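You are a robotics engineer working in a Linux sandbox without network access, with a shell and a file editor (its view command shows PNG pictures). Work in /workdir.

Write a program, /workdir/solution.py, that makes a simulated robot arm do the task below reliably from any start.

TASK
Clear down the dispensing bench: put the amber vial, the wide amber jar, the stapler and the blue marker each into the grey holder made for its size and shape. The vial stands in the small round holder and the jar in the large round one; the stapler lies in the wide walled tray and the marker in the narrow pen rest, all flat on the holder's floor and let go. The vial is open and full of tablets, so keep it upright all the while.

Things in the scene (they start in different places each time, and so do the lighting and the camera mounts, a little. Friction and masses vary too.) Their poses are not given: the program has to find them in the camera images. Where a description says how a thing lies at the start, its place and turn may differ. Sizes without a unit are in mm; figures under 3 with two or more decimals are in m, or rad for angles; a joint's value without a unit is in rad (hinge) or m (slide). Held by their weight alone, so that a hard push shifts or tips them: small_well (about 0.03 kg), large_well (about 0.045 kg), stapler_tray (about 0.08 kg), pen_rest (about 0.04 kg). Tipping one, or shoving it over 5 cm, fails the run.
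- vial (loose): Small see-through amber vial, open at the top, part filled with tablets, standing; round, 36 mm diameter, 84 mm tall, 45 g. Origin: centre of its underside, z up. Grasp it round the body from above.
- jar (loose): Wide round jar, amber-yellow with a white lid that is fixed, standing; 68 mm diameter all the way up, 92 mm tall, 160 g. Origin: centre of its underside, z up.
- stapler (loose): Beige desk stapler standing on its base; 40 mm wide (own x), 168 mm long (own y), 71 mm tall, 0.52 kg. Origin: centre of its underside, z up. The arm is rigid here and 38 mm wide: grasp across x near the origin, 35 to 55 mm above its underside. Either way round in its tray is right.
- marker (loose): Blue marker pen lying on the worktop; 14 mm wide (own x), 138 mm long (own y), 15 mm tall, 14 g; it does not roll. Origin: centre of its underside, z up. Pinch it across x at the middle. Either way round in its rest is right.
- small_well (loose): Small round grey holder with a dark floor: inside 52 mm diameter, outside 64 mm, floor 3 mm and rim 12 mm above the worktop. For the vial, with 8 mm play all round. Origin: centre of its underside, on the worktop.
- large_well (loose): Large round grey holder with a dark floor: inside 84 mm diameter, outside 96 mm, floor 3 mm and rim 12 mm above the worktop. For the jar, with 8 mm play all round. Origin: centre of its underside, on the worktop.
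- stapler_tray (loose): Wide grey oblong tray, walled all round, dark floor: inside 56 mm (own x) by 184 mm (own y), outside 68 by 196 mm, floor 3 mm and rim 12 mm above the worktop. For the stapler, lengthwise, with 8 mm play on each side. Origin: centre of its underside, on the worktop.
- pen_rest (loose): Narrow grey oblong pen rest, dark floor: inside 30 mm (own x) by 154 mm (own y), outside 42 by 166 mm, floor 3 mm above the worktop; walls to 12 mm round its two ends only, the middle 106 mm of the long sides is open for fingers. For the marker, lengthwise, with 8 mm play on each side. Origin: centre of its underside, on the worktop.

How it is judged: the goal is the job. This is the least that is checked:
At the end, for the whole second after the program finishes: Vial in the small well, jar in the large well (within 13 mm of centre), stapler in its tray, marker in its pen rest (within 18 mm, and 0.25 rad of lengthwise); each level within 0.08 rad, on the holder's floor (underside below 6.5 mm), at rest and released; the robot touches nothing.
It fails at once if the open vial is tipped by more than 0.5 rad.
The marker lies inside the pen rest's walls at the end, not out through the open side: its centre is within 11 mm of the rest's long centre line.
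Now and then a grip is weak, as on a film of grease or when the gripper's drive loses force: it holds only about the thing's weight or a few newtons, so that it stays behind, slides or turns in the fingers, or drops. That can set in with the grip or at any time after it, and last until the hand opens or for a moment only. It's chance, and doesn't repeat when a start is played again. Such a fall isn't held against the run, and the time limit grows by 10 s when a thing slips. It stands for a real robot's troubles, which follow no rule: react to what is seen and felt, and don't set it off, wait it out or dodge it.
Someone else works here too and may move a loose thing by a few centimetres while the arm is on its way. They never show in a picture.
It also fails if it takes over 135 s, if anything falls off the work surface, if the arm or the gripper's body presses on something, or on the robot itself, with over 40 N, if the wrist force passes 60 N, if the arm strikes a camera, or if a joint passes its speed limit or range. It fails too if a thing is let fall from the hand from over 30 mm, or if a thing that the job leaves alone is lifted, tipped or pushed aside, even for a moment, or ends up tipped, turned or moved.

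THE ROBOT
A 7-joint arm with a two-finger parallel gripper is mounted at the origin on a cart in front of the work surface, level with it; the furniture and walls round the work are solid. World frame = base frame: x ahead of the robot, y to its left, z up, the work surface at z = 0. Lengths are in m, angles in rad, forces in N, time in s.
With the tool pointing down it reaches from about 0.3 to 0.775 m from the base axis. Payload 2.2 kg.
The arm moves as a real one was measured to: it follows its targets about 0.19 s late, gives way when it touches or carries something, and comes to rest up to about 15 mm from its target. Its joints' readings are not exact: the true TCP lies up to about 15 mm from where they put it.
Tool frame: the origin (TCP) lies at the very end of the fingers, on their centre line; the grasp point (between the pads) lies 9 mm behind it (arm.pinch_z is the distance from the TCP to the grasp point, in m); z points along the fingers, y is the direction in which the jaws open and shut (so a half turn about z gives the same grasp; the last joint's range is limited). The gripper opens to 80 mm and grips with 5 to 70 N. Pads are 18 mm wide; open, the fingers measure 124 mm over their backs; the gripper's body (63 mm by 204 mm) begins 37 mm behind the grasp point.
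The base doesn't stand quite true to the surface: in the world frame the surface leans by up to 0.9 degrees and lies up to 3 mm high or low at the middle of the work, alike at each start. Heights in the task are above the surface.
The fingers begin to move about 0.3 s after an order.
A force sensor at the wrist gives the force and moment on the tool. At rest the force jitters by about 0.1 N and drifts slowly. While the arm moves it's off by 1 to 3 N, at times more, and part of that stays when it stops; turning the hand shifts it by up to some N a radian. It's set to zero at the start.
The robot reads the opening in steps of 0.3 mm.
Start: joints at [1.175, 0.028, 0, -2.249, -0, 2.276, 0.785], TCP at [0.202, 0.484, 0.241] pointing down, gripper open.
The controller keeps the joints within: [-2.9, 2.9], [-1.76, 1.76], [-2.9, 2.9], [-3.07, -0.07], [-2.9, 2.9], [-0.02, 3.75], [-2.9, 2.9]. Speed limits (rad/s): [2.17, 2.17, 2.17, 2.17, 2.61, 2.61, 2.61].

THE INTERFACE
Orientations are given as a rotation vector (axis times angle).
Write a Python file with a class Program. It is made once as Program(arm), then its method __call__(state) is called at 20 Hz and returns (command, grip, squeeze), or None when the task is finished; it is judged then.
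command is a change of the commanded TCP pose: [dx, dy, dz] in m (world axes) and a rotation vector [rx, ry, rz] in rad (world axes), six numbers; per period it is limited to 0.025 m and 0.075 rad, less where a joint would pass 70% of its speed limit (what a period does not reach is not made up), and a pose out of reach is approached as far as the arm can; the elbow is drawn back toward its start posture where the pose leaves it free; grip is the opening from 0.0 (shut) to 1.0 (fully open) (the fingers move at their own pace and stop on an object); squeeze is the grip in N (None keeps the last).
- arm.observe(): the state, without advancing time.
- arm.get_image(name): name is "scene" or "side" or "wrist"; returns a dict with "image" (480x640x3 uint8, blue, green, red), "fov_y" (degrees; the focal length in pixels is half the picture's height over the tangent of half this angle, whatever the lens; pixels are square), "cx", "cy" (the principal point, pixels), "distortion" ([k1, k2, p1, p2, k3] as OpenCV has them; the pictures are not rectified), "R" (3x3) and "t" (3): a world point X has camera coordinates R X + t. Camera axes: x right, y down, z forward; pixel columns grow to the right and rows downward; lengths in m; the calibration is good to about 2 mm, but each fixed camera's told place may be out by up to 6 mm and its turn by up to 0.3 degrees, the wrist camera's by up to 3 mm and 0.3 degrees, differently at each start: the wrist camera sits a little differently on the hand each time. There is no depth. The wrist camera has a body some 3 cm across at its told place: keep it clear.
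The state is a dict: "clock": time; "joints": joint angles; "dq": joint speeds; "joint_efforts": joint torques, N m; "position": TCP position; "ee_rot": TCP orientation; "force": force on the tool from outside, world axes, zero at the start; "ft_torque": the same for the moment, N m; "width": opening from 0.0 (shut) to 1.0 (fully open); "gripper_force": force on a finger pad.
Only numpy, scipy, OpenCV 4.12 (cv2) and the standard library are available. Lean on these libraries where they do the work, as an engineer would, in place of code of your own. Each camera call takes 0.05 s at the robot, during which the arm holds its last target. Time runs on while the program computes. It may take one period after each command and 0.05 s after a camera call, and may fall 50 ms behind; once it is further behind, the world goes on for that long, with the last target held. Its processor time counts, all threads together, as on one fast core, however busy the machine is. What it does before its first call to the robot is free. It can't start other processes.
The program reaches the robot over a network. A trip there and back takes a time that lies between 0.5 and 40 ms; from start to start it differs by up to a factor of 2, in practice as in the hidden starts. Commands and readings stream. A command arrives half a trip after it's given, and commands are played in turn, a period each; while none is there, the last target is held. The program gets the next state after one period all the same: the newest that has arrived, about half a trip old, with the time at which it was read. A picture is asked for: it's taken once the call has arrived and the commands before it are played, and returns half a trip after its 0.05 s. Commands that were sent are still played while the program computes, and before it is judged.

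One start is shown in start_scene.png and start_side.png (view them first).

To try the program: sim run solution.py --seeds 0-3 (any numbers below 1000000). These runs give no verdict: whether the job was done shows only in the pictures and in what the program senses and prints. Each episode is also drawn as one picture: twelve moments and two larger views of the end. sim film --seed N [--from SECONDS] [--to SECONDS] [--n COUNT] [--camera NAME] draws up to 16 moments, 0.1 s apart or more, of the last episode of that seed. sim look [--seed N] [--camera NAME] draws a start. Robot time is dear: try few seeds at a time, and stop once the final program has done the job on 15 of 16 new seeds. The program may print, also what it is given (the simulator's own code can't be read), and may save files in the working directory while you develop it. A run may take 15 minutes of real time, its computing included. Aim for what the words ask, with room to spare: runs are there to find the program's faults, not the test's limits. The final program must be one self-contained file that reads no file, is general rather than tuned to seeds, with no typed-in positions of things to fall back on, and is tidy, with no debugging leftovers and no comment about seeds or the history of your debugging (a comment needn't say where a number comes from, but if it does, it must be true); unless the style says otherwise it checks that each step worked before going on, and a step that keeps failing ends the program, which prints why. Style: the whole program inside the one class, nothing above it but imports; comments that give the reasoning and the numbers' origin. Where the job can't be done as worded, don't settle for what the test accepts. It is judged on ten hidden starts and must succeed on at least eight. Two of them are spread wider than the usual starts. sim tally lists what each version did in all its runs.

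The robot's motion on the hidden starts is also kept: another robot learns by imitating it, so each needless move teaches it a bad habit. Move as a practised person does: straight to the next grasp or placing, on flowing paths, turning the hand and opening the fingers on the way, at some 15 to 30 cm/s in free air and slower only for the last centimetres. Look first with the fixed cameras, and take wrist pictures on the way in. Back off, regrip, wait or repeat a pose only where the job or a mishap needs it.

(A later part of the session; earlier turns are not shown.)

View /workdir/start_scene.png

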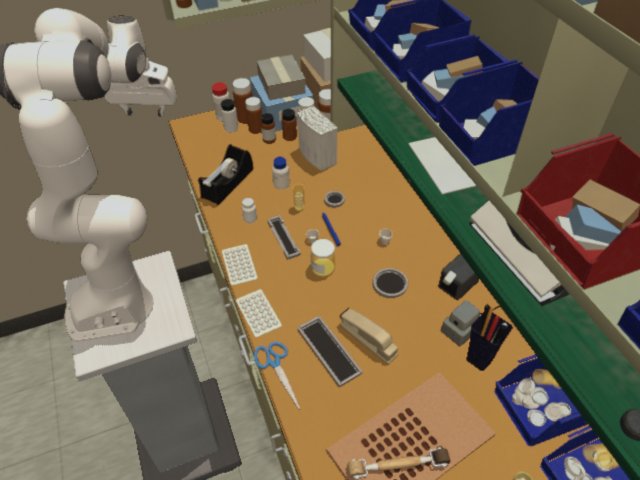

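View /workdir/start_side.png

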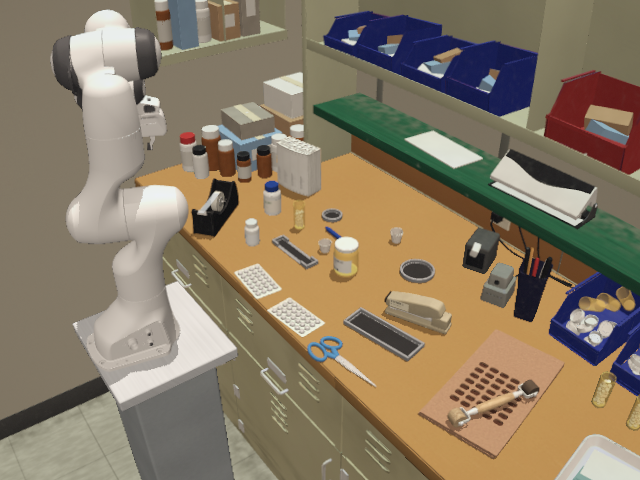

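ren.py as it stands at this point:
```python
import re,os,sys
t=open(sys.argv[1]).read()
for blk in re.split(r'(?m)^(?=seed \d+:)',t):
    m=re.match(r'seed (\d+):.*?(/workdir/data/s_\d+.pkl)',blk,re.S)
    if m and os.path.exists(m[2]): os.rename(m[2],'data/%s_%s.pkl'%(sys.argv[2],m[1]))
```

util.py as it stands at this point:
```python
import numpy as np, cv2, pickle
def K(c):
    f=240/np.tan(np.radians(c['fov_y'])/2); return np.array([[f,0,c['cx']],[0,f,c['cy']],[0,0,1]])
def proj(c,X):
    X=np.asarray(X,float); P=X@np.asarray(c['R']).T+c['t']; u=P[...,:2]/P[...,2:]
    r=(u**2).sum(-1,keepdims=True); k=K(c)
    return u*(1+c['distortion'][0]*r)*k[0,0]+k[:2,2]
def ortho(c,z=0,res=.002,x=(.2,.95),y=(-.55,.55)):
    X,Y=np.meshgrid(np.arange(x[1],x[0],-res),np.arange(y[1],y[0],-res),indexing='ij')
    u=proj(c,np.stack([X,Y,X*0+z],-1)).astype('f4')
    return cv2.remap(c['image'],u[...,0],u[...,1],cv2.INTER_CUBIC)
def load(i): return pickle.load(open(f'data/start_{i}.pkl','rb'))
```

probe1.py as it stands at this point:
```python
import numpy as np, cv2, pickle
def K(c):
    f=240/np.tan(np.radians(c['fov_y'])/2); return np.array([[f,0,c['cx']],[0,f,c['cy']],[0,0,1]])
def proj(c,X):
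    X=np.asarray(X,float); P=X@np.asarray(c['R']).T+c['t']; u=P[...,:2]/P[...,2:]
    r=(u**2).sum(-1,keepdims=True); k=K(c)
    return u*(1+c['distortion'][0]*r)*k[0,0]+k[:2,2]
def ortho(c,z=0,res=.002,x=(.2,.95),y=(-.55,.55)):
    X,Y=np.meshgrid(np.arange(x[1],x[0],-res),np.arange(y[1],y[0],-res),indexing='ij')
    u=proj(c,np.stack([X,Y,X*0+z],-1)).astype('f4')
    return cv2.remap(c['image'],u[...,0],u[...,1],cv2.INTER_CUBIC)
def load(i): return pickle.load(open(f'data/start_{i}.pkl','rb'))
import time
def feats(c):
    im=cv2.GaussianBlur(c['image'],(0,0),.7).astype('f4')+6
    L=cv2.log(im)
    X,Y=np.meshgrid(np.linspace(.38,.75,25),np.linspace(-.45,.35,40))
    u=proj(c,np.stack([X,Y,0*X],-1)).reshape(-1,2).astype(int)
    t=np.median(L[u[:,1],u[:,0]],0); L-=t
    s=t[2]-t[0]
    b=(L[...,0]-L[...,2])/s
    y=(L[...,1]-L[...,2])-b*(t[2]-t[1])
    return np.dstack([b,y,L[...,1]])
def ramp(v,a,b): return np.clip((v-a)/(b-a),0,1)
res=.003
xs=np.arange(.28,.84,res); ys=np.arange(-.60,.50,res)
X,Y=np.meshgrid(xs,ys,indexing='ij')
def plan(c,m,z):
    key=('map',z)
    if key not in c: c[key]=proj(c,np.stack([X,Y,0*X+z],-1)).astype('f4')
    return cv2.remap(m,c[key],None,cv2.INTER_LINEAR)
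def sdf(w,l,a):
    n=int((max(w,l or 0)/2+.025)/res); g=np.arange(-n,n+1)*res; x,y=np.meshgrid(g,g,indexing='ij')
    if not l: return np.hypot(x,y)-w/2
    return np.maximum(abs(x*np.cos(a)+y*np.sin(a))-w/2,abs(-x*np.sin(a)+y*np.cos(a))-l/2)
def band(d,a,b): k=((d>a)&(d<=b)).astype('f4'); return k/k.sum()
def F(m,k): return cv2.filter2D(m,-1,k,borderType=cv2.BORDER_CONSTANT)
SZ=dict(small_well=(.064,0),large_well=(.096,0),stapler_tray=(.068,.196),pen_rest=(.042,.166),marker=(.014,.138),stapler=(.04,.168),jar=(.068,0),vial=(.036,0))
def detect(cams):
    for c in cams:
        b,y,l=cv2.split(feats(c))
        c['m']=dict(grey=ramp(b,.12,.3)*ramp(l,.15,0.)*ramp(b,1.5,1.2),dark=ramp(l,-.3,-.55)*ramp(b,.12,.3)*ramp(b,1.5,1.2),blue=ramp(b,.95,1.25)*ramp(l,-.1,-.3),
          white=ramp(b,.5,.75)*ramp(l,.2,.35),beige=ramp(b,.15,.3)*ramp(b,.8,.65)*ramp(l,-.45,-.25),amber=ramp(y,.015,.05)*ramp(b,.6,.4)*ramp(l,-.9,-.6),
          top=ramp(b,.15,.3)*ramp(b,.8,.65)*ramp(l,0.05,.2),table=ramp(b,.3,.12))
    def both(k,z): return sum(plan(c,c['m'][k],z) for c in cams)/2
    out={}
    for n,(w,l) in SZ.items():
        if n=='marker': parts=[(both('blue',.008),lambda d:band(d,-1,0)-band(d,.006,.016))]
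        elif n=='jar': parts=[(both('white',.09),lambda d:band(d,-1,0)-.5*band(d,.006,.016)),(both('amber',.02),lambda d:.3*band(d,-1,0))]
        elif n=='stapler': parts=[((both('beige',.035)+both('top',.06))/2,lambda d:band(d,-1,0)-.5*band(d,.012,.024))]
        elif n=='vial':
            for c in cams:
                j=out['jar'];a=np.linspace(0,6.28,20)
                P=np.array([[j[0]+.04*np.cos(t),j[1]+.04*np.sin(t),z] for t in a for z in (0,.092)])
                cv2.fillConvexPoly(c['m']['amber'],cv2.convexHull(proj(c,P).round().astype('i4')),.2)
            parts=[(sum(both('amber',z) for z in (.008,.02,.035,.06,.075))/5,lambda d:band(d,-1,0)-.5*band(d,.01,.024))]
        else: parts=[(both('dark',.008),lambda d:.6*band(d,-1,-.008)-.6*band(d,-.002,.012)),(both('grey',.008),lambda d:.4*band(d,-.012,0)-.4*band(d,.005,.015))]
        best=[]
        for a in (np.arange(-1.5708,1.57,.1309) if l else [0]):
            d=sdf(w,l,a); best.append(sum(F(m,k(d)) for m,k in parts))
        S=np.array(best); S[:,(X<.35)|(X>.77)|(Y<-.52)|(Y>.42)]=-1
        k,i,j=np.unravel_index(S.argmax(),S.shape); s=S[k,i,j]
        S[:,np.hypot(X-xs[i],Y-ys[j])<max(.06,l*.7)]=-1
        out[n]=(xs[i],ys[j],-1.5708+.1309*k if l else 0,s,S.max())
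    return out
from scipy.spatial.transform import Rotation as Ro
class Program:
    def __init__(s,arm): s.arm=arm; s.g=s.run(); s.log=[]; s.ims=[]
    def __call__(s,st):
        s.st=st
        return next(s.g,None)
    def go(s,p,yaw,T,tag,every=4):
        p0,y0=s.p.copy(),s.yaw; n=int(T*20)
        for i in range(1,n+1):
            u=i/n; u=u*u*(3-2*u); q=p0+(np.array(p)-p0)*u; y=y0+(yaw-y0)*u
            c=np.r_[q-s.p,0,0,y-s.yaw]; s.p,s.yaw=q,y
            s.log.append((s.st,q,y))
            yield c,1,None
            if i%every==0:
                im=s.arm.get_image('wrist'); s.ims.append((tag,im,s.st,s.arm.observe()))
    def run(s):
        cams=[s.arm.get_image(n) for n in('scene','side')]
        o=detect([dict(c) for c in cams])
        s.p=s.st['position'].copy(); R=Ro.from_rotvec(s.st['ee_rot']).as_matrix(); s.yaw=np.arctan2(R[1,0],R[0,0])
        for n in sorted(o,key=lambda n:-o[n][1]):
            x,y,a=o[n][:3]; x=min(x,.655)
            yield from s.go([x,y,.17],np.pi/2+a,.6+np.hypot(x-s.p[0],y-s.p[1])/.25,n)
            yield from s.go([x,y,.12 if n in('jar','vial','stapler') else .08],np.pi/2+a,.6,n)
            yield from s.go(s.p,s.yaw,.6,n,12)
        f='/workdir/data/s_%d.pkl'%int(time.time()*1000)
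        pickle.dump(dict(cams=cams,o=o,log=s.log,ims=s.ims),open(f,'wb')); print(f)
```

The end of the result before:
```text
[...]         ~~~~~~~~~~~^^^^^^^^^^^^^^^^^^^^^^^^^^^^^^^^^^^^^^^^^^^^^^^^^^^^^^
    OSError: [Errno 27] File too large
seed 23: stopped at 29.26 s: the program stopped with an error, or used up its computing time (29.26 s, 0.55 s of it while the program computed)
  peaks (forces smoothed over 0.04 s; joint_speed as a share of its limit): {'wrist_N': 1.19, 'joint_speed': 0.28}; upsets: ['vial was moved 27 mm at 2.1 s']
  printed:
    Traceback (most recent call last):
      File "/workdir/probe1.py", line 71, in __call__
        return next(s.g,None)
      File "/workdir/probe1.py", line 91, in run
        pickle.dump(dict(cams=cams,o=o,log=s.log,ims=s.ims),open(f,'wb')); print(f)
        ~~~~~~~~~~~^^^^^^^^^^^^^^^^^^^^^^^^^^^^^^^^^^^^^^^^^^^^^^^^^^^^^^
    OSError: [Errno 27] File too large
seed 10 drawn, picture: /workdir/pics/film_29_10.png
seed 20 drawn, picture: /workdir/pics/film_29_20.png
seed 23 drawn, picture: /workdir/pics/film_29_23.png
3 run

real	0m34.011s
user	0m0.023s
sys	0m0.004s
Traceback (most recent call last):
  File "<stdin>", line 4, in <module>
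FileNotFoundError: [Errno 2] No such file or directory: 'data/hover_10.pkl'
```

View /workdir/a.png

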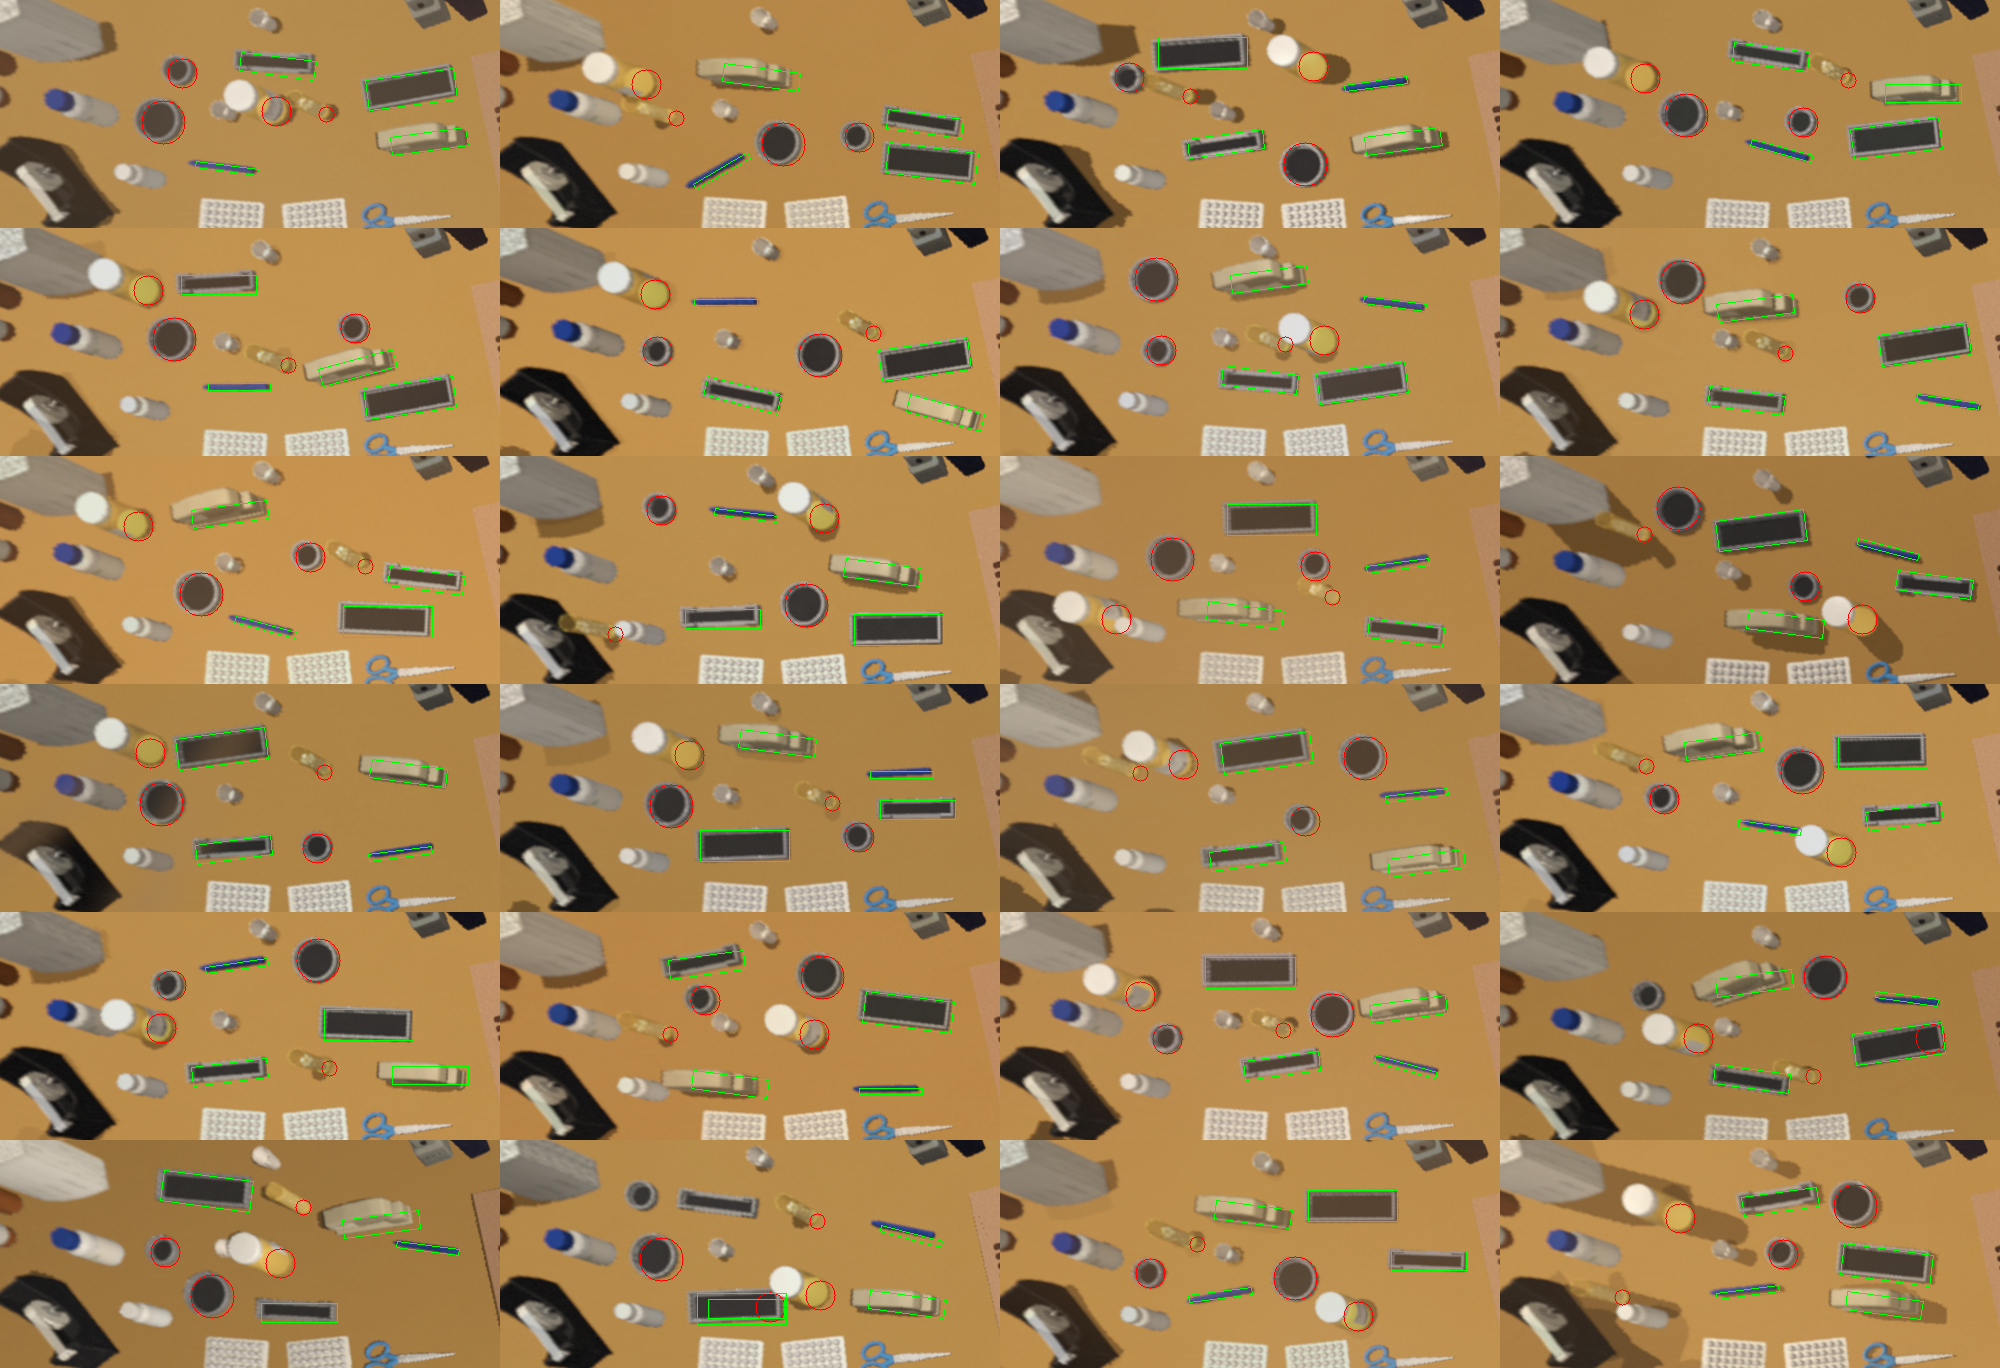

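```bash
cd /workdir; ls -la data/s_*; rm data/s_*; df -h . | tail -1
python3 - <<'E'
t=open('probe1.py').read()
t=t[:t.index("        f='/workdir/data/s_")]+'''        import os
        f='/workdir/data/s_%d.pkl'%int(time.time()*1000); os.mkdir(f)
        pickle.dump(dict(cams=cams,o=o,log=s.log),open(f+'/main','wb')); print(f)
        for i,m in enumerate(s.ims): pickle.dump(m,open(f+'/im%03d'%i,'wb'))
'''
open('probe1.py','w').write(t)
E
cat >> util.py <<'E'
def loadrun(p):
    import glob
    d=pickle.load(open(f'data/{p}.pkl/main','rb'))
    d['ims']=[pickle.load(open(f,'rb')) for f in sorted(glob.glob(f'data/{p}.pkl/im*'))]
    return d
E
sim run probe1.py --seeds 10,20,23 | tee out1.txt; python3 ren.py out1.txt hover
python3 - <<'E'
from util import *
rows=[]
for s in (10,20,23):
    d=loadrun(f'hover_{s}')
    last={t:im['image'] for t,im,_,_ in d['ims']}
    L=[cv2.resize(last[n],None,fx=.75,fy=.75,interpolation=cv2.INTER_AREA) for n in d['o']]
    rows+=[np.hstack(L[:4]),np.hstack(L[4:])]
cv2.imwrite('a.png',np.vstack(rows))
E
```

View /workdir/a.png

```text
-rw-r--r-- 1 agent agent 67108864 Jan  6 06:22 data/s_1799216524110.pkl
-rw-r--r-- 1 agent agent 67108864 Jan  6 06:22 data/s_1799216525715.pkl
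-rw-r--r-- 1 agent agent 67108864 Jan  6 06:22 data/s_1799216527946.pkl
/dev/vda        252G  2.5G   79G   4% /
seed 10: ran (28.69 s, 0.65 s of it while the program computed)
  peaks (forces smoothed over 0.04 s; joint_speed as a share of its limit): {'wrist_N': 1.06, 'joint_speed': 0.3}
  printed:
    /workdir/data/s_1799216566537.pkl
seed 20: ran (30.55 s, 0.54 s of it while the program computed)
  peaks (forces smoothed over 0.04 s; joint_speed as a share of its limit): {'wrist_N': 1.23, 'joint_speed': 0.31}; upsets: ['vial was moved 26 mm at 7.0 s']
  printed:
    /workdir/data/s_1799216568345.pkl
seed 23: ran (30.58 s, 0.57 s of it while the program computed)
  peaks (forces smoothed over 0.04 s; joint_speed as a share of its limit): {'wrist_N': 1.19, 'joint_speed': 0.28}; upsets: ['vial was moved 27 mm at 2.1 s']
  printed:
    /workdir/data/s_1799216570558.pkl
seed 10 drawn, picture: /workdir/pics/film_32_10.png
seed 20 drawn, picture: /workdir/pics/film_32_20.png
seed 23 drawn, picture: /workdir/pics/film_32_23.png
3 run
```

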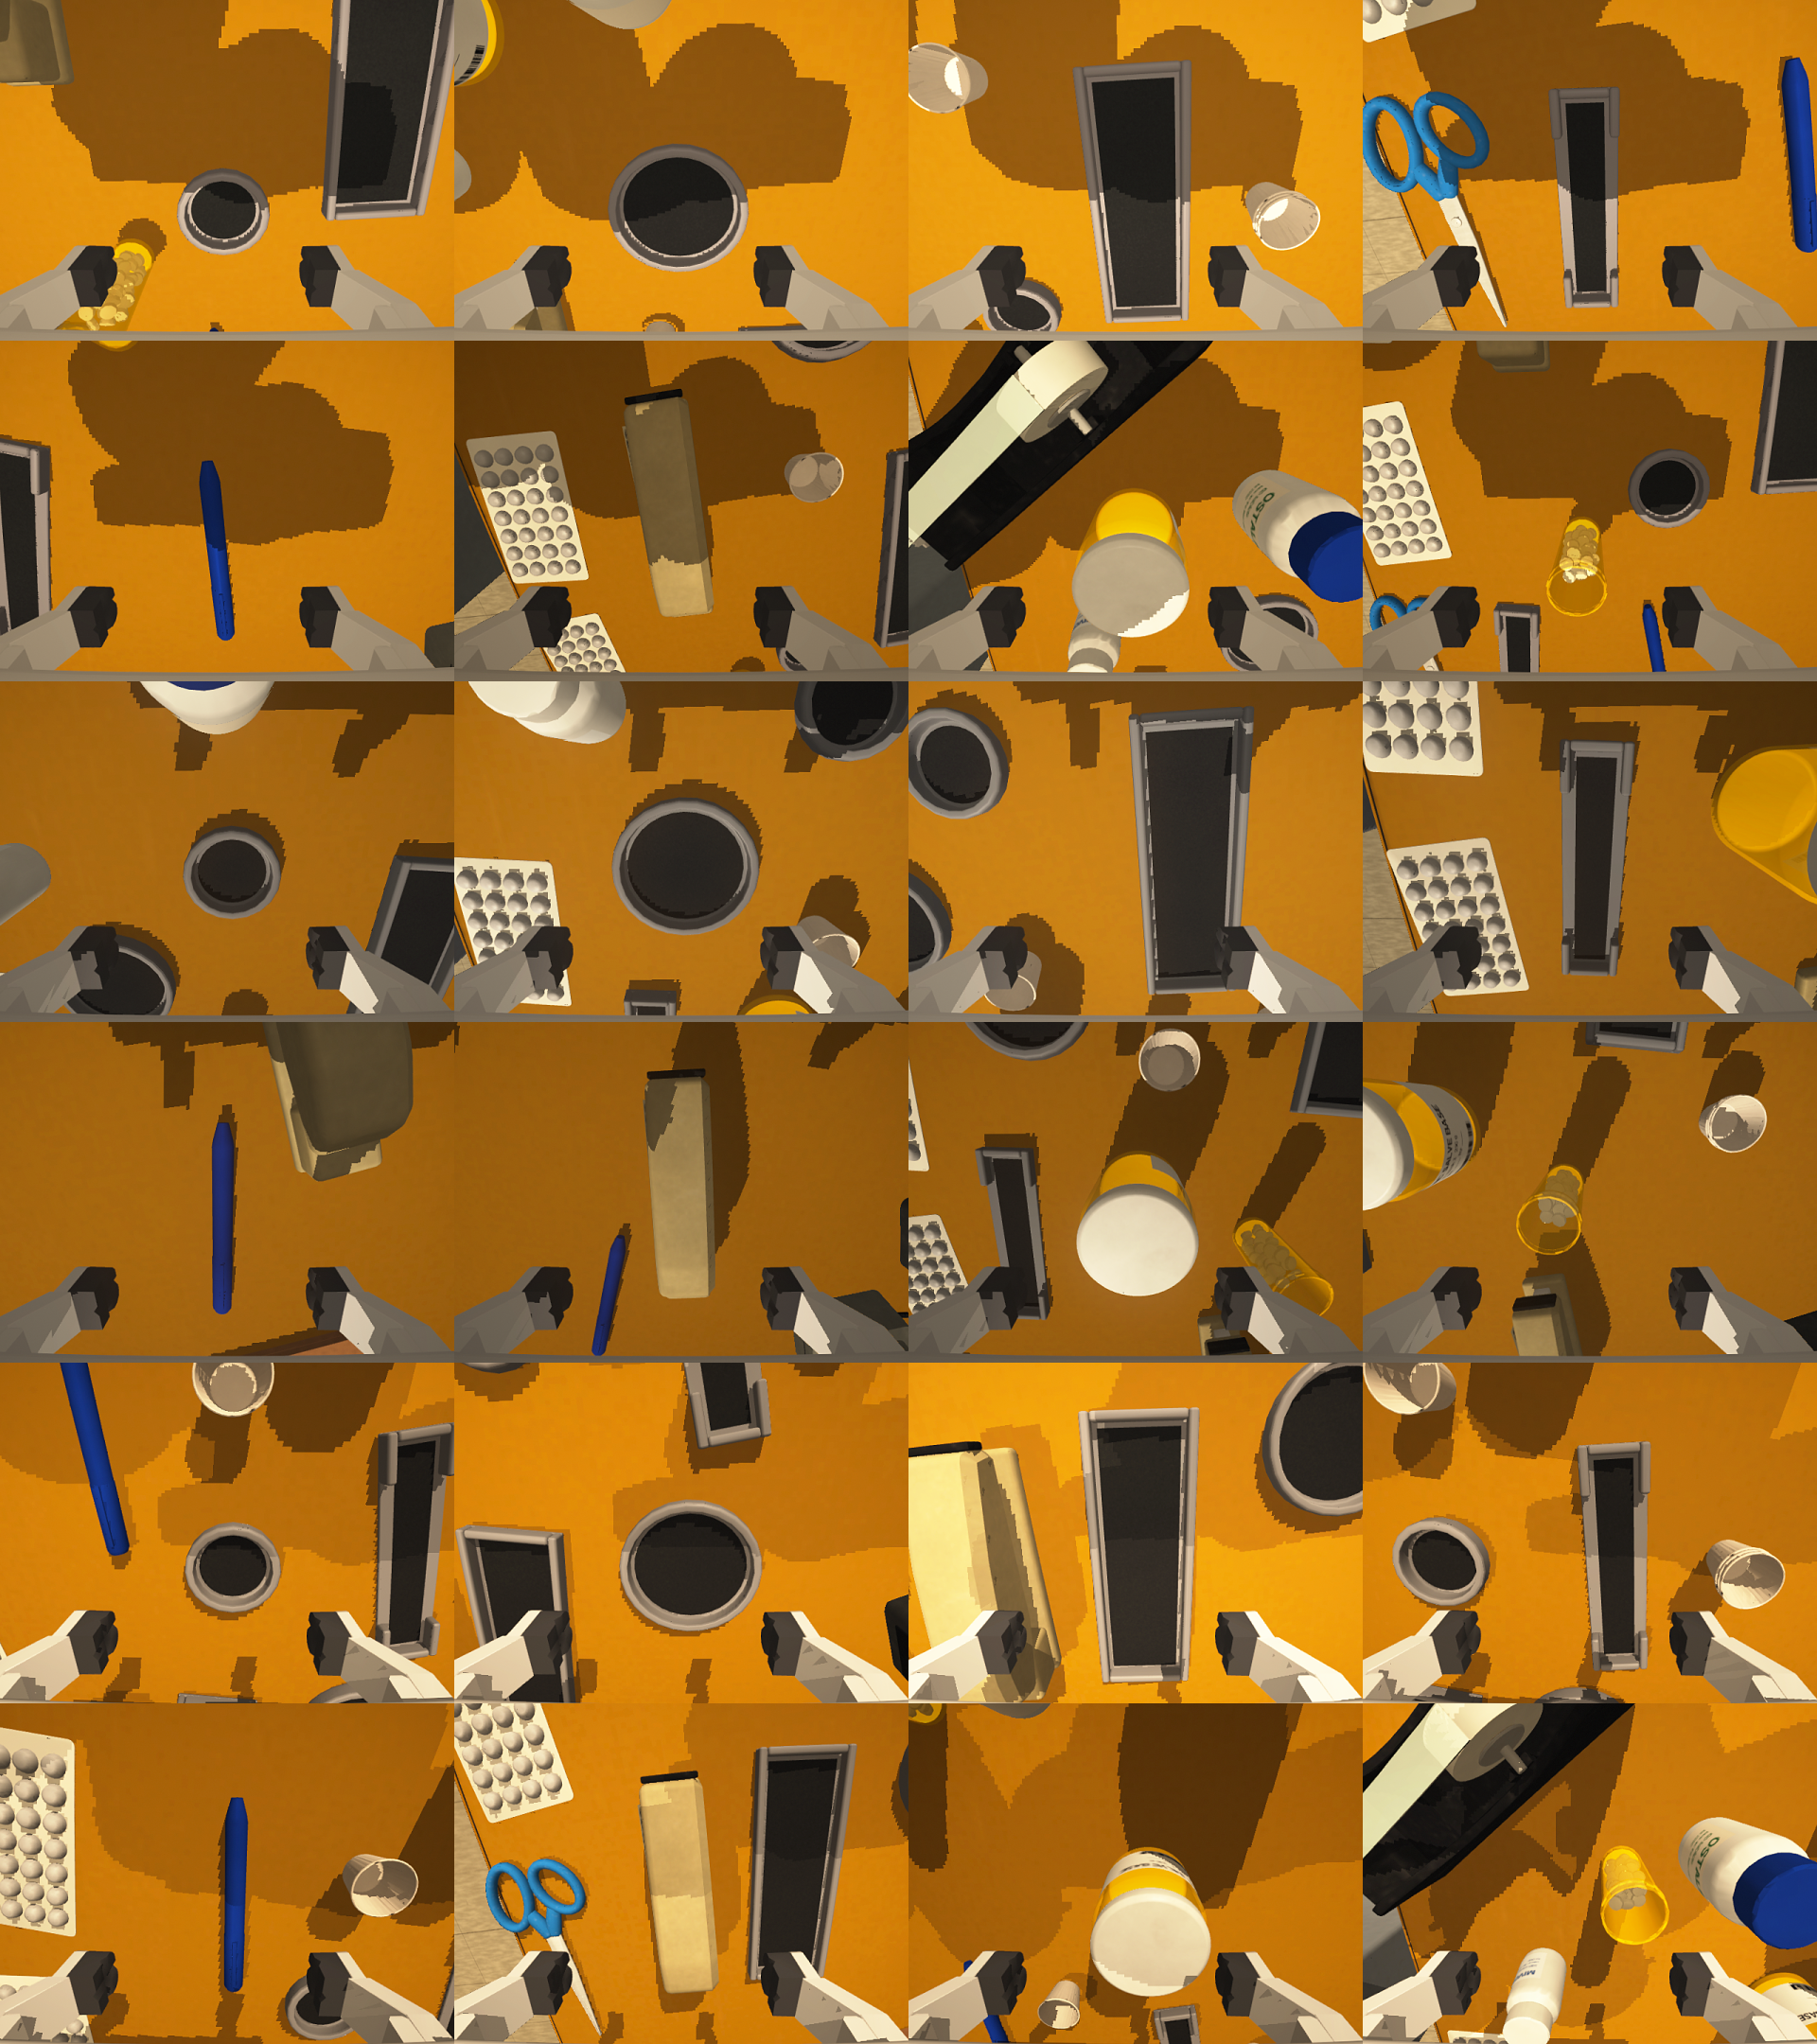

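```bash
cd /workdir; python3 -c "import matplotlib; print(matplotlib.__version__)"; python3 - <<'E'
from util import *
from scipy.spatial.transform import Rotation as Ro
np.set_printoptions(precision=1,suppress=True,linewidth=200)
rows=[]
for s in (10,20,23):
    d=loadrun(f'hover_{s}')
    last={t:im['image'] for t,im,_,_ in d['ims']}
    r=[]
    for n in ('vial','stapler','jar'):
        im=cv2.GaussianBlur(last[n],(0,0),.7).astype('f4')+4
        b=im[...,0]/im[...,2]; g=im[...,1]/im[...,2]
        b0,g0=np.median(b),np.median(g); print(s,n,np.median(im,(0,1)),b0,g0)
        bb=(b-b0)/(1-b0); y=g-g0-bb*(1-g0)
        r+=[np.vstack([(bb*200+20)[40:440,160:480],(128+y*800)[40:440,160:480]]).T.T]
    rows.append(np.hstack([np.hstack([x[:400],x[400:]]) for x in r]))
cv2.imwrite('a.png',np.clip(np.vstack(rows),0,255).astype('u1'))
d=loadrun('hover_10')
for st,q,y in d['log'][:150:2]:
    R=Ro.from_rotvec(st['ee_rot'])*(Ro.from_euler('z',y)*Ro.from_euler('x',np.pi)).inv()
    print('%.3f'%st['clock'],q*1000,(st['position']-q)*1000,R.as_rotvec()*1000,st['force'].round(2))
for s in (10,20,23):
  d=loadrun(f'hover_{s}')
  L=d['log']
  for i in range(1,len(L)):
    if np.allclose(L[i][1],L[i-1][1]) and (i==len(L)-1 or not np.allclose(L[i][1],L[i+1][1])):
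        st,q,y=L[i];R=Ro.from_rotvec(st['ee_rot'])*(Ro.from_euler('z',y)*Ro.from_euler('x',np.pi)).inv()
        print(s,q*1000,(st['position']-q)*1000,R.as_rotvec()*1000,st['force'])
for t,c,a,b in d['ims'][:14]:
    o=[]
    for st in (a,b):
        R=Ro.from_rotvec(st['ee_rot']).as_matrix(); o+=['%.3f'%st['clock'],1000*R.T@(-c['R'].T@c['t']-st['position'])]
    print(*o)
E
```

View /workdir/a.png

```text
10 vial [ 14. 119. 183.] 0.11304348 0.61764705
10 stapler [ 13. 107. 137.] 0.12 0.6111111
10 jar [ 17. 126. 157.] 0.6585366 0.8666667
20 vial [ 19. 103. 162.] 0.12258065 0.6296296
20 stapler [ 18.  96. 154.] 0.11764706 0.6233766
20 jar [ 20.  96. 152.] 0.16546762 0.63461536
23 vial [ 16. 122. 199.] 0.14159292 0.6351931
23 stapler [ 16. 132. 208.] 0.086021505 0.6216216
23 jar [ 12. 101. 170.] 0.07647059 0.59638554
0.000 [203.7 484.1 241.8] [-0.5  0.4  0.2] [ 1.5 -0.7 -0.9] [0. 0. 0.]
0.825 [207.9 480.7 240.6] [-4.7  3.7  1.4] [ 1.6 -0.7 -7.8] [-0. -0.  0.]
0.925 [215.7 474.5 238.2] [-12.4   9.9   3.8] [  1.6  -0.7 -21.2] [-0.2  0.1  0.2]
1.100 [226.8 465.7 234.9] [-19.1  16.7   6.9] [  1.   -0.6 -38.2] [ 0.3  0.  -0.2]
1.200 [240.5 454.7 230.7] [-28.4  24.8  10.2] [ -0.8  -0.  -56.2] [-0.4  0.7  0.2]
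1.383 [256.5 442.  225.9] [-28.5  25.2  10. ] [-10.7   3.9 -60.3] [ 0.  -0.8  0.1]
1.483 [274.1 427.9 220.6] [-37.2  32.6  12.6] [-12.9   4.8 -78.4] [-0.7 -0.1  0.1]
1.667 [293.  412.8 214.9] [-33.6  30.6  11.3] [-13.2   5.1 -74.1] [ 0.5  0.1 -0.9]
1.767 [312.7 397.2 209. ] [-42.2  37.2  14. ] [-13.6   5.3 -91. ] [-1.   0.5  0.3]
1.950 [332.5 381.3 203. ] [-36.5  31.5  13.4] [-11.7   4.4 -80.2] [ 0.5 -0.4 -0.3]
2.050 [352.2 365.7 197.1] [-44.2  36.4  16.7] [-11.3   4.  -94.6] [-0.5  0.8  0.2]
2.233 [371.1 350.6 191.4] [-36.5  28.6  15.9] [ -9.8   1.5 -78. ] [ 1.1 -1.  -0.2]
2.333 [388.7 336.5 186.1] [-41.9  32.1  17.7] [-11.    0.7 -88.1] [-0.1 -0.2  0.3]
2.517 [404.7 323.8 181.2] [-32.9  22.8  14.3] [-12.7  -2.9 -66.9] [ 0.6 -1.1  0.5]
2.617 [418.4 312.8 177.1] [-36.4  23.3  14.2] [-14.7  -3.4 -71.8] [ 0.3 -0.3  0. ]
2.800 [429.5 304.  173.8] [-27.8  13.3  10.5] [-14.1  -2.9 -50.4] [ 0.8 -0.3 -0.5]
2.900 [437.3 297.7 171.4] [-27.2  12.   10.2] [-14.7  -2.2 -49.6] [ 0.2 -0.3 -0.3]
3.083 [441.5 294.4 170.2] [-16.4   3.7   7.2] [-14.1  -1.5 -28.4] [ 0.7 -0.7 -0.4]
3.183 [442. 294. 169.] [-11.3  -0.2   6.4] [-15.   -0.8 -20.8] [-0.4 -0.3 -0.3]
3.367 [442.  294.  162.2] [-4.3 -5.3 10.9] [-16.4  -0.5  -9.1] [ 0.4 -0.4 -0.2]
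3.467 [442.  294.  151.2] [-2.9 -6.2 21.1] [-16.9  -0.7  -7.2] [ 0.4 -0.2  0.2]
3.650 [442.  294.  138.8] [-2.2 -4.8 27.6] [-15.1  -2.7  -5. ] [ 0.5 -0.2  0.2]
3.750 [442.  294.  127.8] [-1.9 -4.  33. ] [-15.4  -2.7  -4.4] [ 0.2 -0.8  1.2]
3.933 [442. 294. 121.] [-0.8 -2.9 23.7] [-15.2  -3.4  -3.7] [ 0.4 -0.1  0. ]
4.033 [442. 294. 120.] [-0.6 -3.2 16.2] [-17.3  -1.9  -3.6] [-0.1 -0.1 -0.5]
4.208 [442. 294. 120.] [-0.6 -3.3  4.8] [-19.   -0.6  -3.4] [-0.3  0.1 -0.4]
4.308 [442. 294. 120.] [-0.7 -3.6  1.9] [-20.    0.7  -3.5] [-0.2 -0.  -0.3]
4.408 [442. 294. 120.] [-0.8 -3.5  1.4] [-19.4   1.4  -3.7] [-0.  -0.2  0.3]
4.508 [442. 294. 120.] [-0.8 -3.4  1.4] [-18.2   1.7  -3.9] [-0.  -0.4  0.1]
4.608 [442. 294. 120.] [-0.9 -3.3  1.3] [-17.2   2.3  -4.2] [ 0.1 -0.2  0. ]
4.708 [442.6 293.5 120.2] [-1.5 -2.6  1. ] [-16.2   2.9  -4.4] [-0.1 -0.2 -0. ]
4.892 [446.9 289.5 121.8] [-5.8  1.5 -0.7] [-14.6   3.9  -4.9] [-0.3 -0.3 -0.1]
4.992 [454.8 282.1 124.8] [-13.6   8.7  -3.8] [-14.1   4.3  -5.6] [-0.6  0.1 -0.2]
5.175 [465.6 272.1 128.9] [-20.1  14.3  -7. ] [-12.4   2.7  -7.4] [-0.5 -0.2 -0.1]
5.275 [478.5 260.  133.8] [-28.7  22.4 -10.7] [-10.6   0.   -8. ] [-0.5  0.1 -0.4]
5.458 [492.9 246.6 139.3] [-27.6  23.6 -10.9] [ -3.4 -11.7  -7.9] [ 0.4 -0.9 -0.2]
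5.558 [508.  232.5 145. ] [-34.3  30.5 -13.7] [  0.  -17.9  -8.4] [-1.   0.1 -0.3]
5.742 [523.1 218.4 150.7] [-30.6  26.2 -10.9] [  0.7 -21.7  -7.7] [ 0.4 -0.6 -0.2]
5.842 [537.5 205.  156.2] [-35.8  30.1 -11.9] [  0.4 -23.   -8.3] [-0.4 -0.3 -0.5]
6.017 [550.4 192.9 161.1] [-29.7  23.3  -7.8] [ -1.7 -24.   -7.1] [ 0.4 -0.1  0.5]
6.117 [561.2 182.9 165.2] [-31.   23.8  -7.9] [ -2.8 -24.9  -7.5] [-0.5 -0.3 -0.5]
6.300 [569.1 175.5 168.2] [-20.9  13.9  -4. ] [ -5.7 -25.2  -6.4] [ 0.4 -1.1 -0.2]
6.400 [573.4 171.5 169.8] [-17.9  11.   -3.2] [ -6.7 -25.6  -6.5] [-0.2 -0.1 -0.1]
6.583 [574.  171.  168.2] [-7.   1.4  2.2] [ -8.6 -25.4  -5.8] [ 0.1 -0.3 -0.1]
6.683 [574.  171.  155.9] [-3.3 -1.8 15.4] [ -9.2 -25.6  -6.1] [ 0.4 -0.8 -0.2]
6.783 [574.  171.  136.1] [-1.3 -3.3 35. ] [ -9.8 -25.7  -6.1] [ 0.2 -0.4  0.7]
6.967 [574.  171.  113.9] [-4.2 -4.1 45.7] [-15.4  -7.6  -5.1] [-0.  -0.4 -0.2]
7.067 [574.  171.   94.1] [-5.1 -3.8 55.6] [-17.4  -1.   -4.5] [ 0.1 -0.2  0.6]
7.250 [574.  171.   81.8] [-4.2 -3.  38.9] [-17.7  -0.4  -3.3] [ 0.2 -0.9 -0.9]
7.350 [574. 171.  80.] [-4.8 -3.5 25.2] [-19.8   2.7  -3.1] [-0.3 -0.3  0.2]
7.533 [574. 171.  80.] [-5.9 -4.2  4.3] [-21.4   5.7  -2.8] [-0.5 -0.2 -0.1]
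7.633 [574. 171.  80.] [-5.8 -4.3  0.1] [-21.7   7.6  -2.9] [-0.2 -0.3 -0.8]
7.733 [574. 171.  80.] [-4.9 -3.9  0.1] [-20.2   6.9  -3.2] [-0.4 -0.1  0.3]
7.833 [574. 171.  80.] [-3.7 -3.3  1.1] [-18.1   4.8  -3.5] [-0.  -0.3 -0.1]
7.933 [574. 171.  80.] [-3.1 -2.9  1.5] [-16.3   4.   -3.8] [-0.1 -0.3  0.1]
8.033 [573.5 170.4  80.3] [-2.6 -2.2  1.2] [-14.8   4.2  -3.7] [-0.3 -0.2  0.1]
8.217 [570.1 165.9  82.9] [ 0.8  2.5 -1.4] [-12.6   5.2  -0.6] [-0.5 -0.2  0. ]
8.317 [563.6 157.6  87.6] [ 7.2 10.7 -6.2] [-11.9   5.5   5.7] [-0.1 -0.1  0.2]
8.500 [554.8 146.2  94.1] [ 17.   18.7 -12.7] [-11.5   5.8   8.9] [ 0.  -0.5 -0.3]
8.600 [544.  132.3 101.9] [ 27.3  29.  -20.2] [-11.6   7.   15. ] [0.2 0.3 0.3]
8.783 [532.  116.7 110.8] [ 31.1  30.7 -23.9] [-10.1  12.   13.9] [-0.4 -0.8 -0.9]
8.883 [519.1 100.  120.2] [ 38.5  39.3 -28.3] [-8.1 13.  20.4] [-0.3  0.4 -0.2]
9.067 [505.9  83.  129.8] [ 36.5  35.5 -26.1] [-5.3 15.4 15.7] [-0.6 -1.4  0.2]
9.167 [493.   66.3 139.2] [ 41.6  41.7 -28.8] [-3.3 15.7 20.3] [0.3 0.7 0.2]
9.350 [481.   50.7 148.1] [ 36.   33.9 -24.7] [ 0.  16.6 11.6] [-0.4 -1.4 -0.4]
9.450 [470.2  36.8 155.9] [ 38.5  37.1 -25.9] [ 1.8 14.4 14.2] [ 0.  -0.2 -0.5]
9.625 [461.4  25.4 162.4] [ 31.7  27.6 -21.1] [2.  9.7 6.2] [-1.2 -0.3  0.4]
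9.725 [454.9  17.1 167.1] [ 30.7  26.3 -19.9] [3.1 5.3 5.4] [ 0.1 -0.2  0.3]
9.908 [451.5  12.6 169.7] [ 21.4  14.4 -13.1] [ 3.7 -2.9 -4.3] [-0.1 -1.1  0.1]
10.008 [451.  12. 169.] [16.9  9.5 -8.6] [ 4.9 -7.1 -8.2] [-0.8 -0.1 -0.1]
10.192 [451.   12.  162.2] [10.5  3.4  2.7] [  6.  -12.2 -13.5] [-0.3 -0.5  0.2]
10.292 [451.   12.  151.2] [ 8.7  2.3 14.5] [  6.6 -12.8 -14.5] [-0.2 -0.1  0.4]
10.475 [451.   12.  138.8] [ 4.1  1.6 23.1] [  6.3  -3.1 -14. ] [-0.2 -0.4 -0.4]
10.575 [451.   12.  127.8] [ 1.7  1.3 31. ] [  5.5   2.7 -13.4] [-0.  -0.3  0.4]
10.758 [451.  12. 121.] [-0.   0.4 24. ] [  0.9   2.7 -10.4] [-0.7 -0.7  0.3]
10 [442. 294. 120.] [-0.9 -3.2  1.3] [-16.7   2.6  -4.3] [-0.2 -0.2 -0. ]
10 [574. 171.  80.] [-3.1 -2.8  1.6] [-15.5   4.   -4. ] [-0.3 -0.4  0. ]
10 [451.  12. 120.] [-1.2 -0.4  1. ] [-6.5 10.8 -6.6] [ 0.  -0.1  0. ]
10 [655. -48.  80.] [-4.2 -1.   1.8] [-16.3   9.4  -3.7] [-0.  -0.3 -0.2]
10 [ 559. -144.   80.] [-3.4  0.3  0.2] [-9.2 13.8 -4.7] [-0.1 -0.4 -0. ]
10 [ 490. -180.  120.] [-1.   1.   1.1] [ 1.  12.5 -9.2] [-0.  -0.3  0.3]
10 [ 559. -324.   80.] [-3.6  2.5  1.6] [-4.8 13.6 -5.9] [-0.3 -0.4  0.1]
10 [ 412. -342.   80.] [-3.3  1.7  0.5] [-1.  15.5 16.6] [-0.3  0.1  0.2]
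20 [553. 186.  80.] [-3.  -2.7  1.2] [-13.    6.2  -4.7] [-0.3 -0.   0.3]
20 [655.  96.  80.] [-4.2 -0.2  1.8] [ 2.5  8.4 -7.3] [-0.2  0.1  0.1]
20 [457.  84.  80.] [-2.9 -0.5  0.8] [ -2.2   8.1 -11.9] [-0.5 -0.2  0.3]
20 [529. -66. 120.] [-2.2 -0.6  1.1] [-10.7  13.1  -4.2] [-0.5 -0.1  0.2]
20 [ 421. -108.   80.] [-3.   0.3  0.8] [-7.3 10.8 -2. ] [-0.2  0.1  0.4]
20 [ 652. -117.  120.] [-5.6 -1.8  2.2] [-1.5 10.6 15.9] [-0.4 -0.1  0.2]
20 [ 616. -288.  120.] [-3.3  1.2  1.3] [-3.7 15.9 -7.6] [-0.5 -0.2 -0.1]
20 [ 562. -390.   80.] [-3.9  1.6  0.1] [-2.9 18.5 20. ] [-0.3  0.3  0.4]
23 [454. 282. 120.] [-1.1 -3.2  1.3] [-16.4   3.2  -4.3] [-0.3  0.6  0.3]
23 [628. 153. 120.] [-4.5 -2.4  2.2] [-11.6   7.3  -5.1] [ 0.   0.5 -0.1]
23 [466.   6.  80.] [-3.  -1.   0.8] [-10.4   8.8  -3.2] [-0.5  0.7  0.2]
23 [655. -66.  80.] [-4.4 -0.5  2. ] [-13.8  10.2  -4.5] [-0.6  0.3  0.1]
23 [550. -72.  80.] [-3.5 -1.2  0.4] [-6.9 11.8 17.3] [-0.3  0.5  0.2]
23 [ 655. -231.   80.] [-4.5  1.3  2.1] [-10.1  13.2  -5.1] [-0.3  0.4  0. ]
23 [ 436. -294.  120.] [-0.8  1.   1.4] [-0.1 14.9 -5.5] [-0.3  0.2  0.3]
23 [ 526. -300.   80.] [-4.2  0.8  1.7] [ 5.8  6.8 13.7] [0.1 0.3 0.1]
0.942 [ 72.1   7.8 -91.7] 1.033 [ 72.1   6.5 -91.7]
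1.233 [ 71.6  10.  -90.9] 1.325 [ 73.2   3.3 -93.2]
1.525 [ 70.9  11.7 -90.5] 1.617 [ 74.1   1.4 -93.5]
1.817 [ 70.   12.4 -90.4] 1.917 [ 76.   -0.8 -93.7]
2.117 [ 69.2  12.3 -90.8] 2.217 [ 77.1  -0.5 -93.2]
2.417 [ 69.1  12.1 -90.4] 2.508 [ 76.5   1.2 -93.6]
2.708 [ 68.6  11.3 -90. ] 2.800 [ 76.8   2.4 -93.7]
3.000 [ 69.6  10.6 -90.7] 3.092 [ 75.3   3.4 -92.9]
3.292 [ 70.6   9.5 -90.9] 3.392 [ 74.3   4.7 -92.7]
3.642 [ 72.2   7.6 -91.2] 3.742 [ 71.7   7.4 -93.1]
3.942 [ 72.5   7.7 -89.1] 4.033 [ 71.7   7.1 -95.6]
4.233 [ 72.2   7.6 -88.7] 4.325 [ 72.    7.4 -95.1]
4.925 [ 72.1   7.5 -91.7] 5.017 [ 72.1   7.4 -91.7]
5.217 [ 71.8   7.7 -91.7] 5.317 [ 73.1   6.5 -91.5]
Traceback (most recent call last):
  File "<string>", line 1, in <module>
    import matplotlib; print(matplotlib.__version__)
    ^^^^^^^^^^^^^^^^^
ModuleNotFoundError: No module named 'matplotlib'
```

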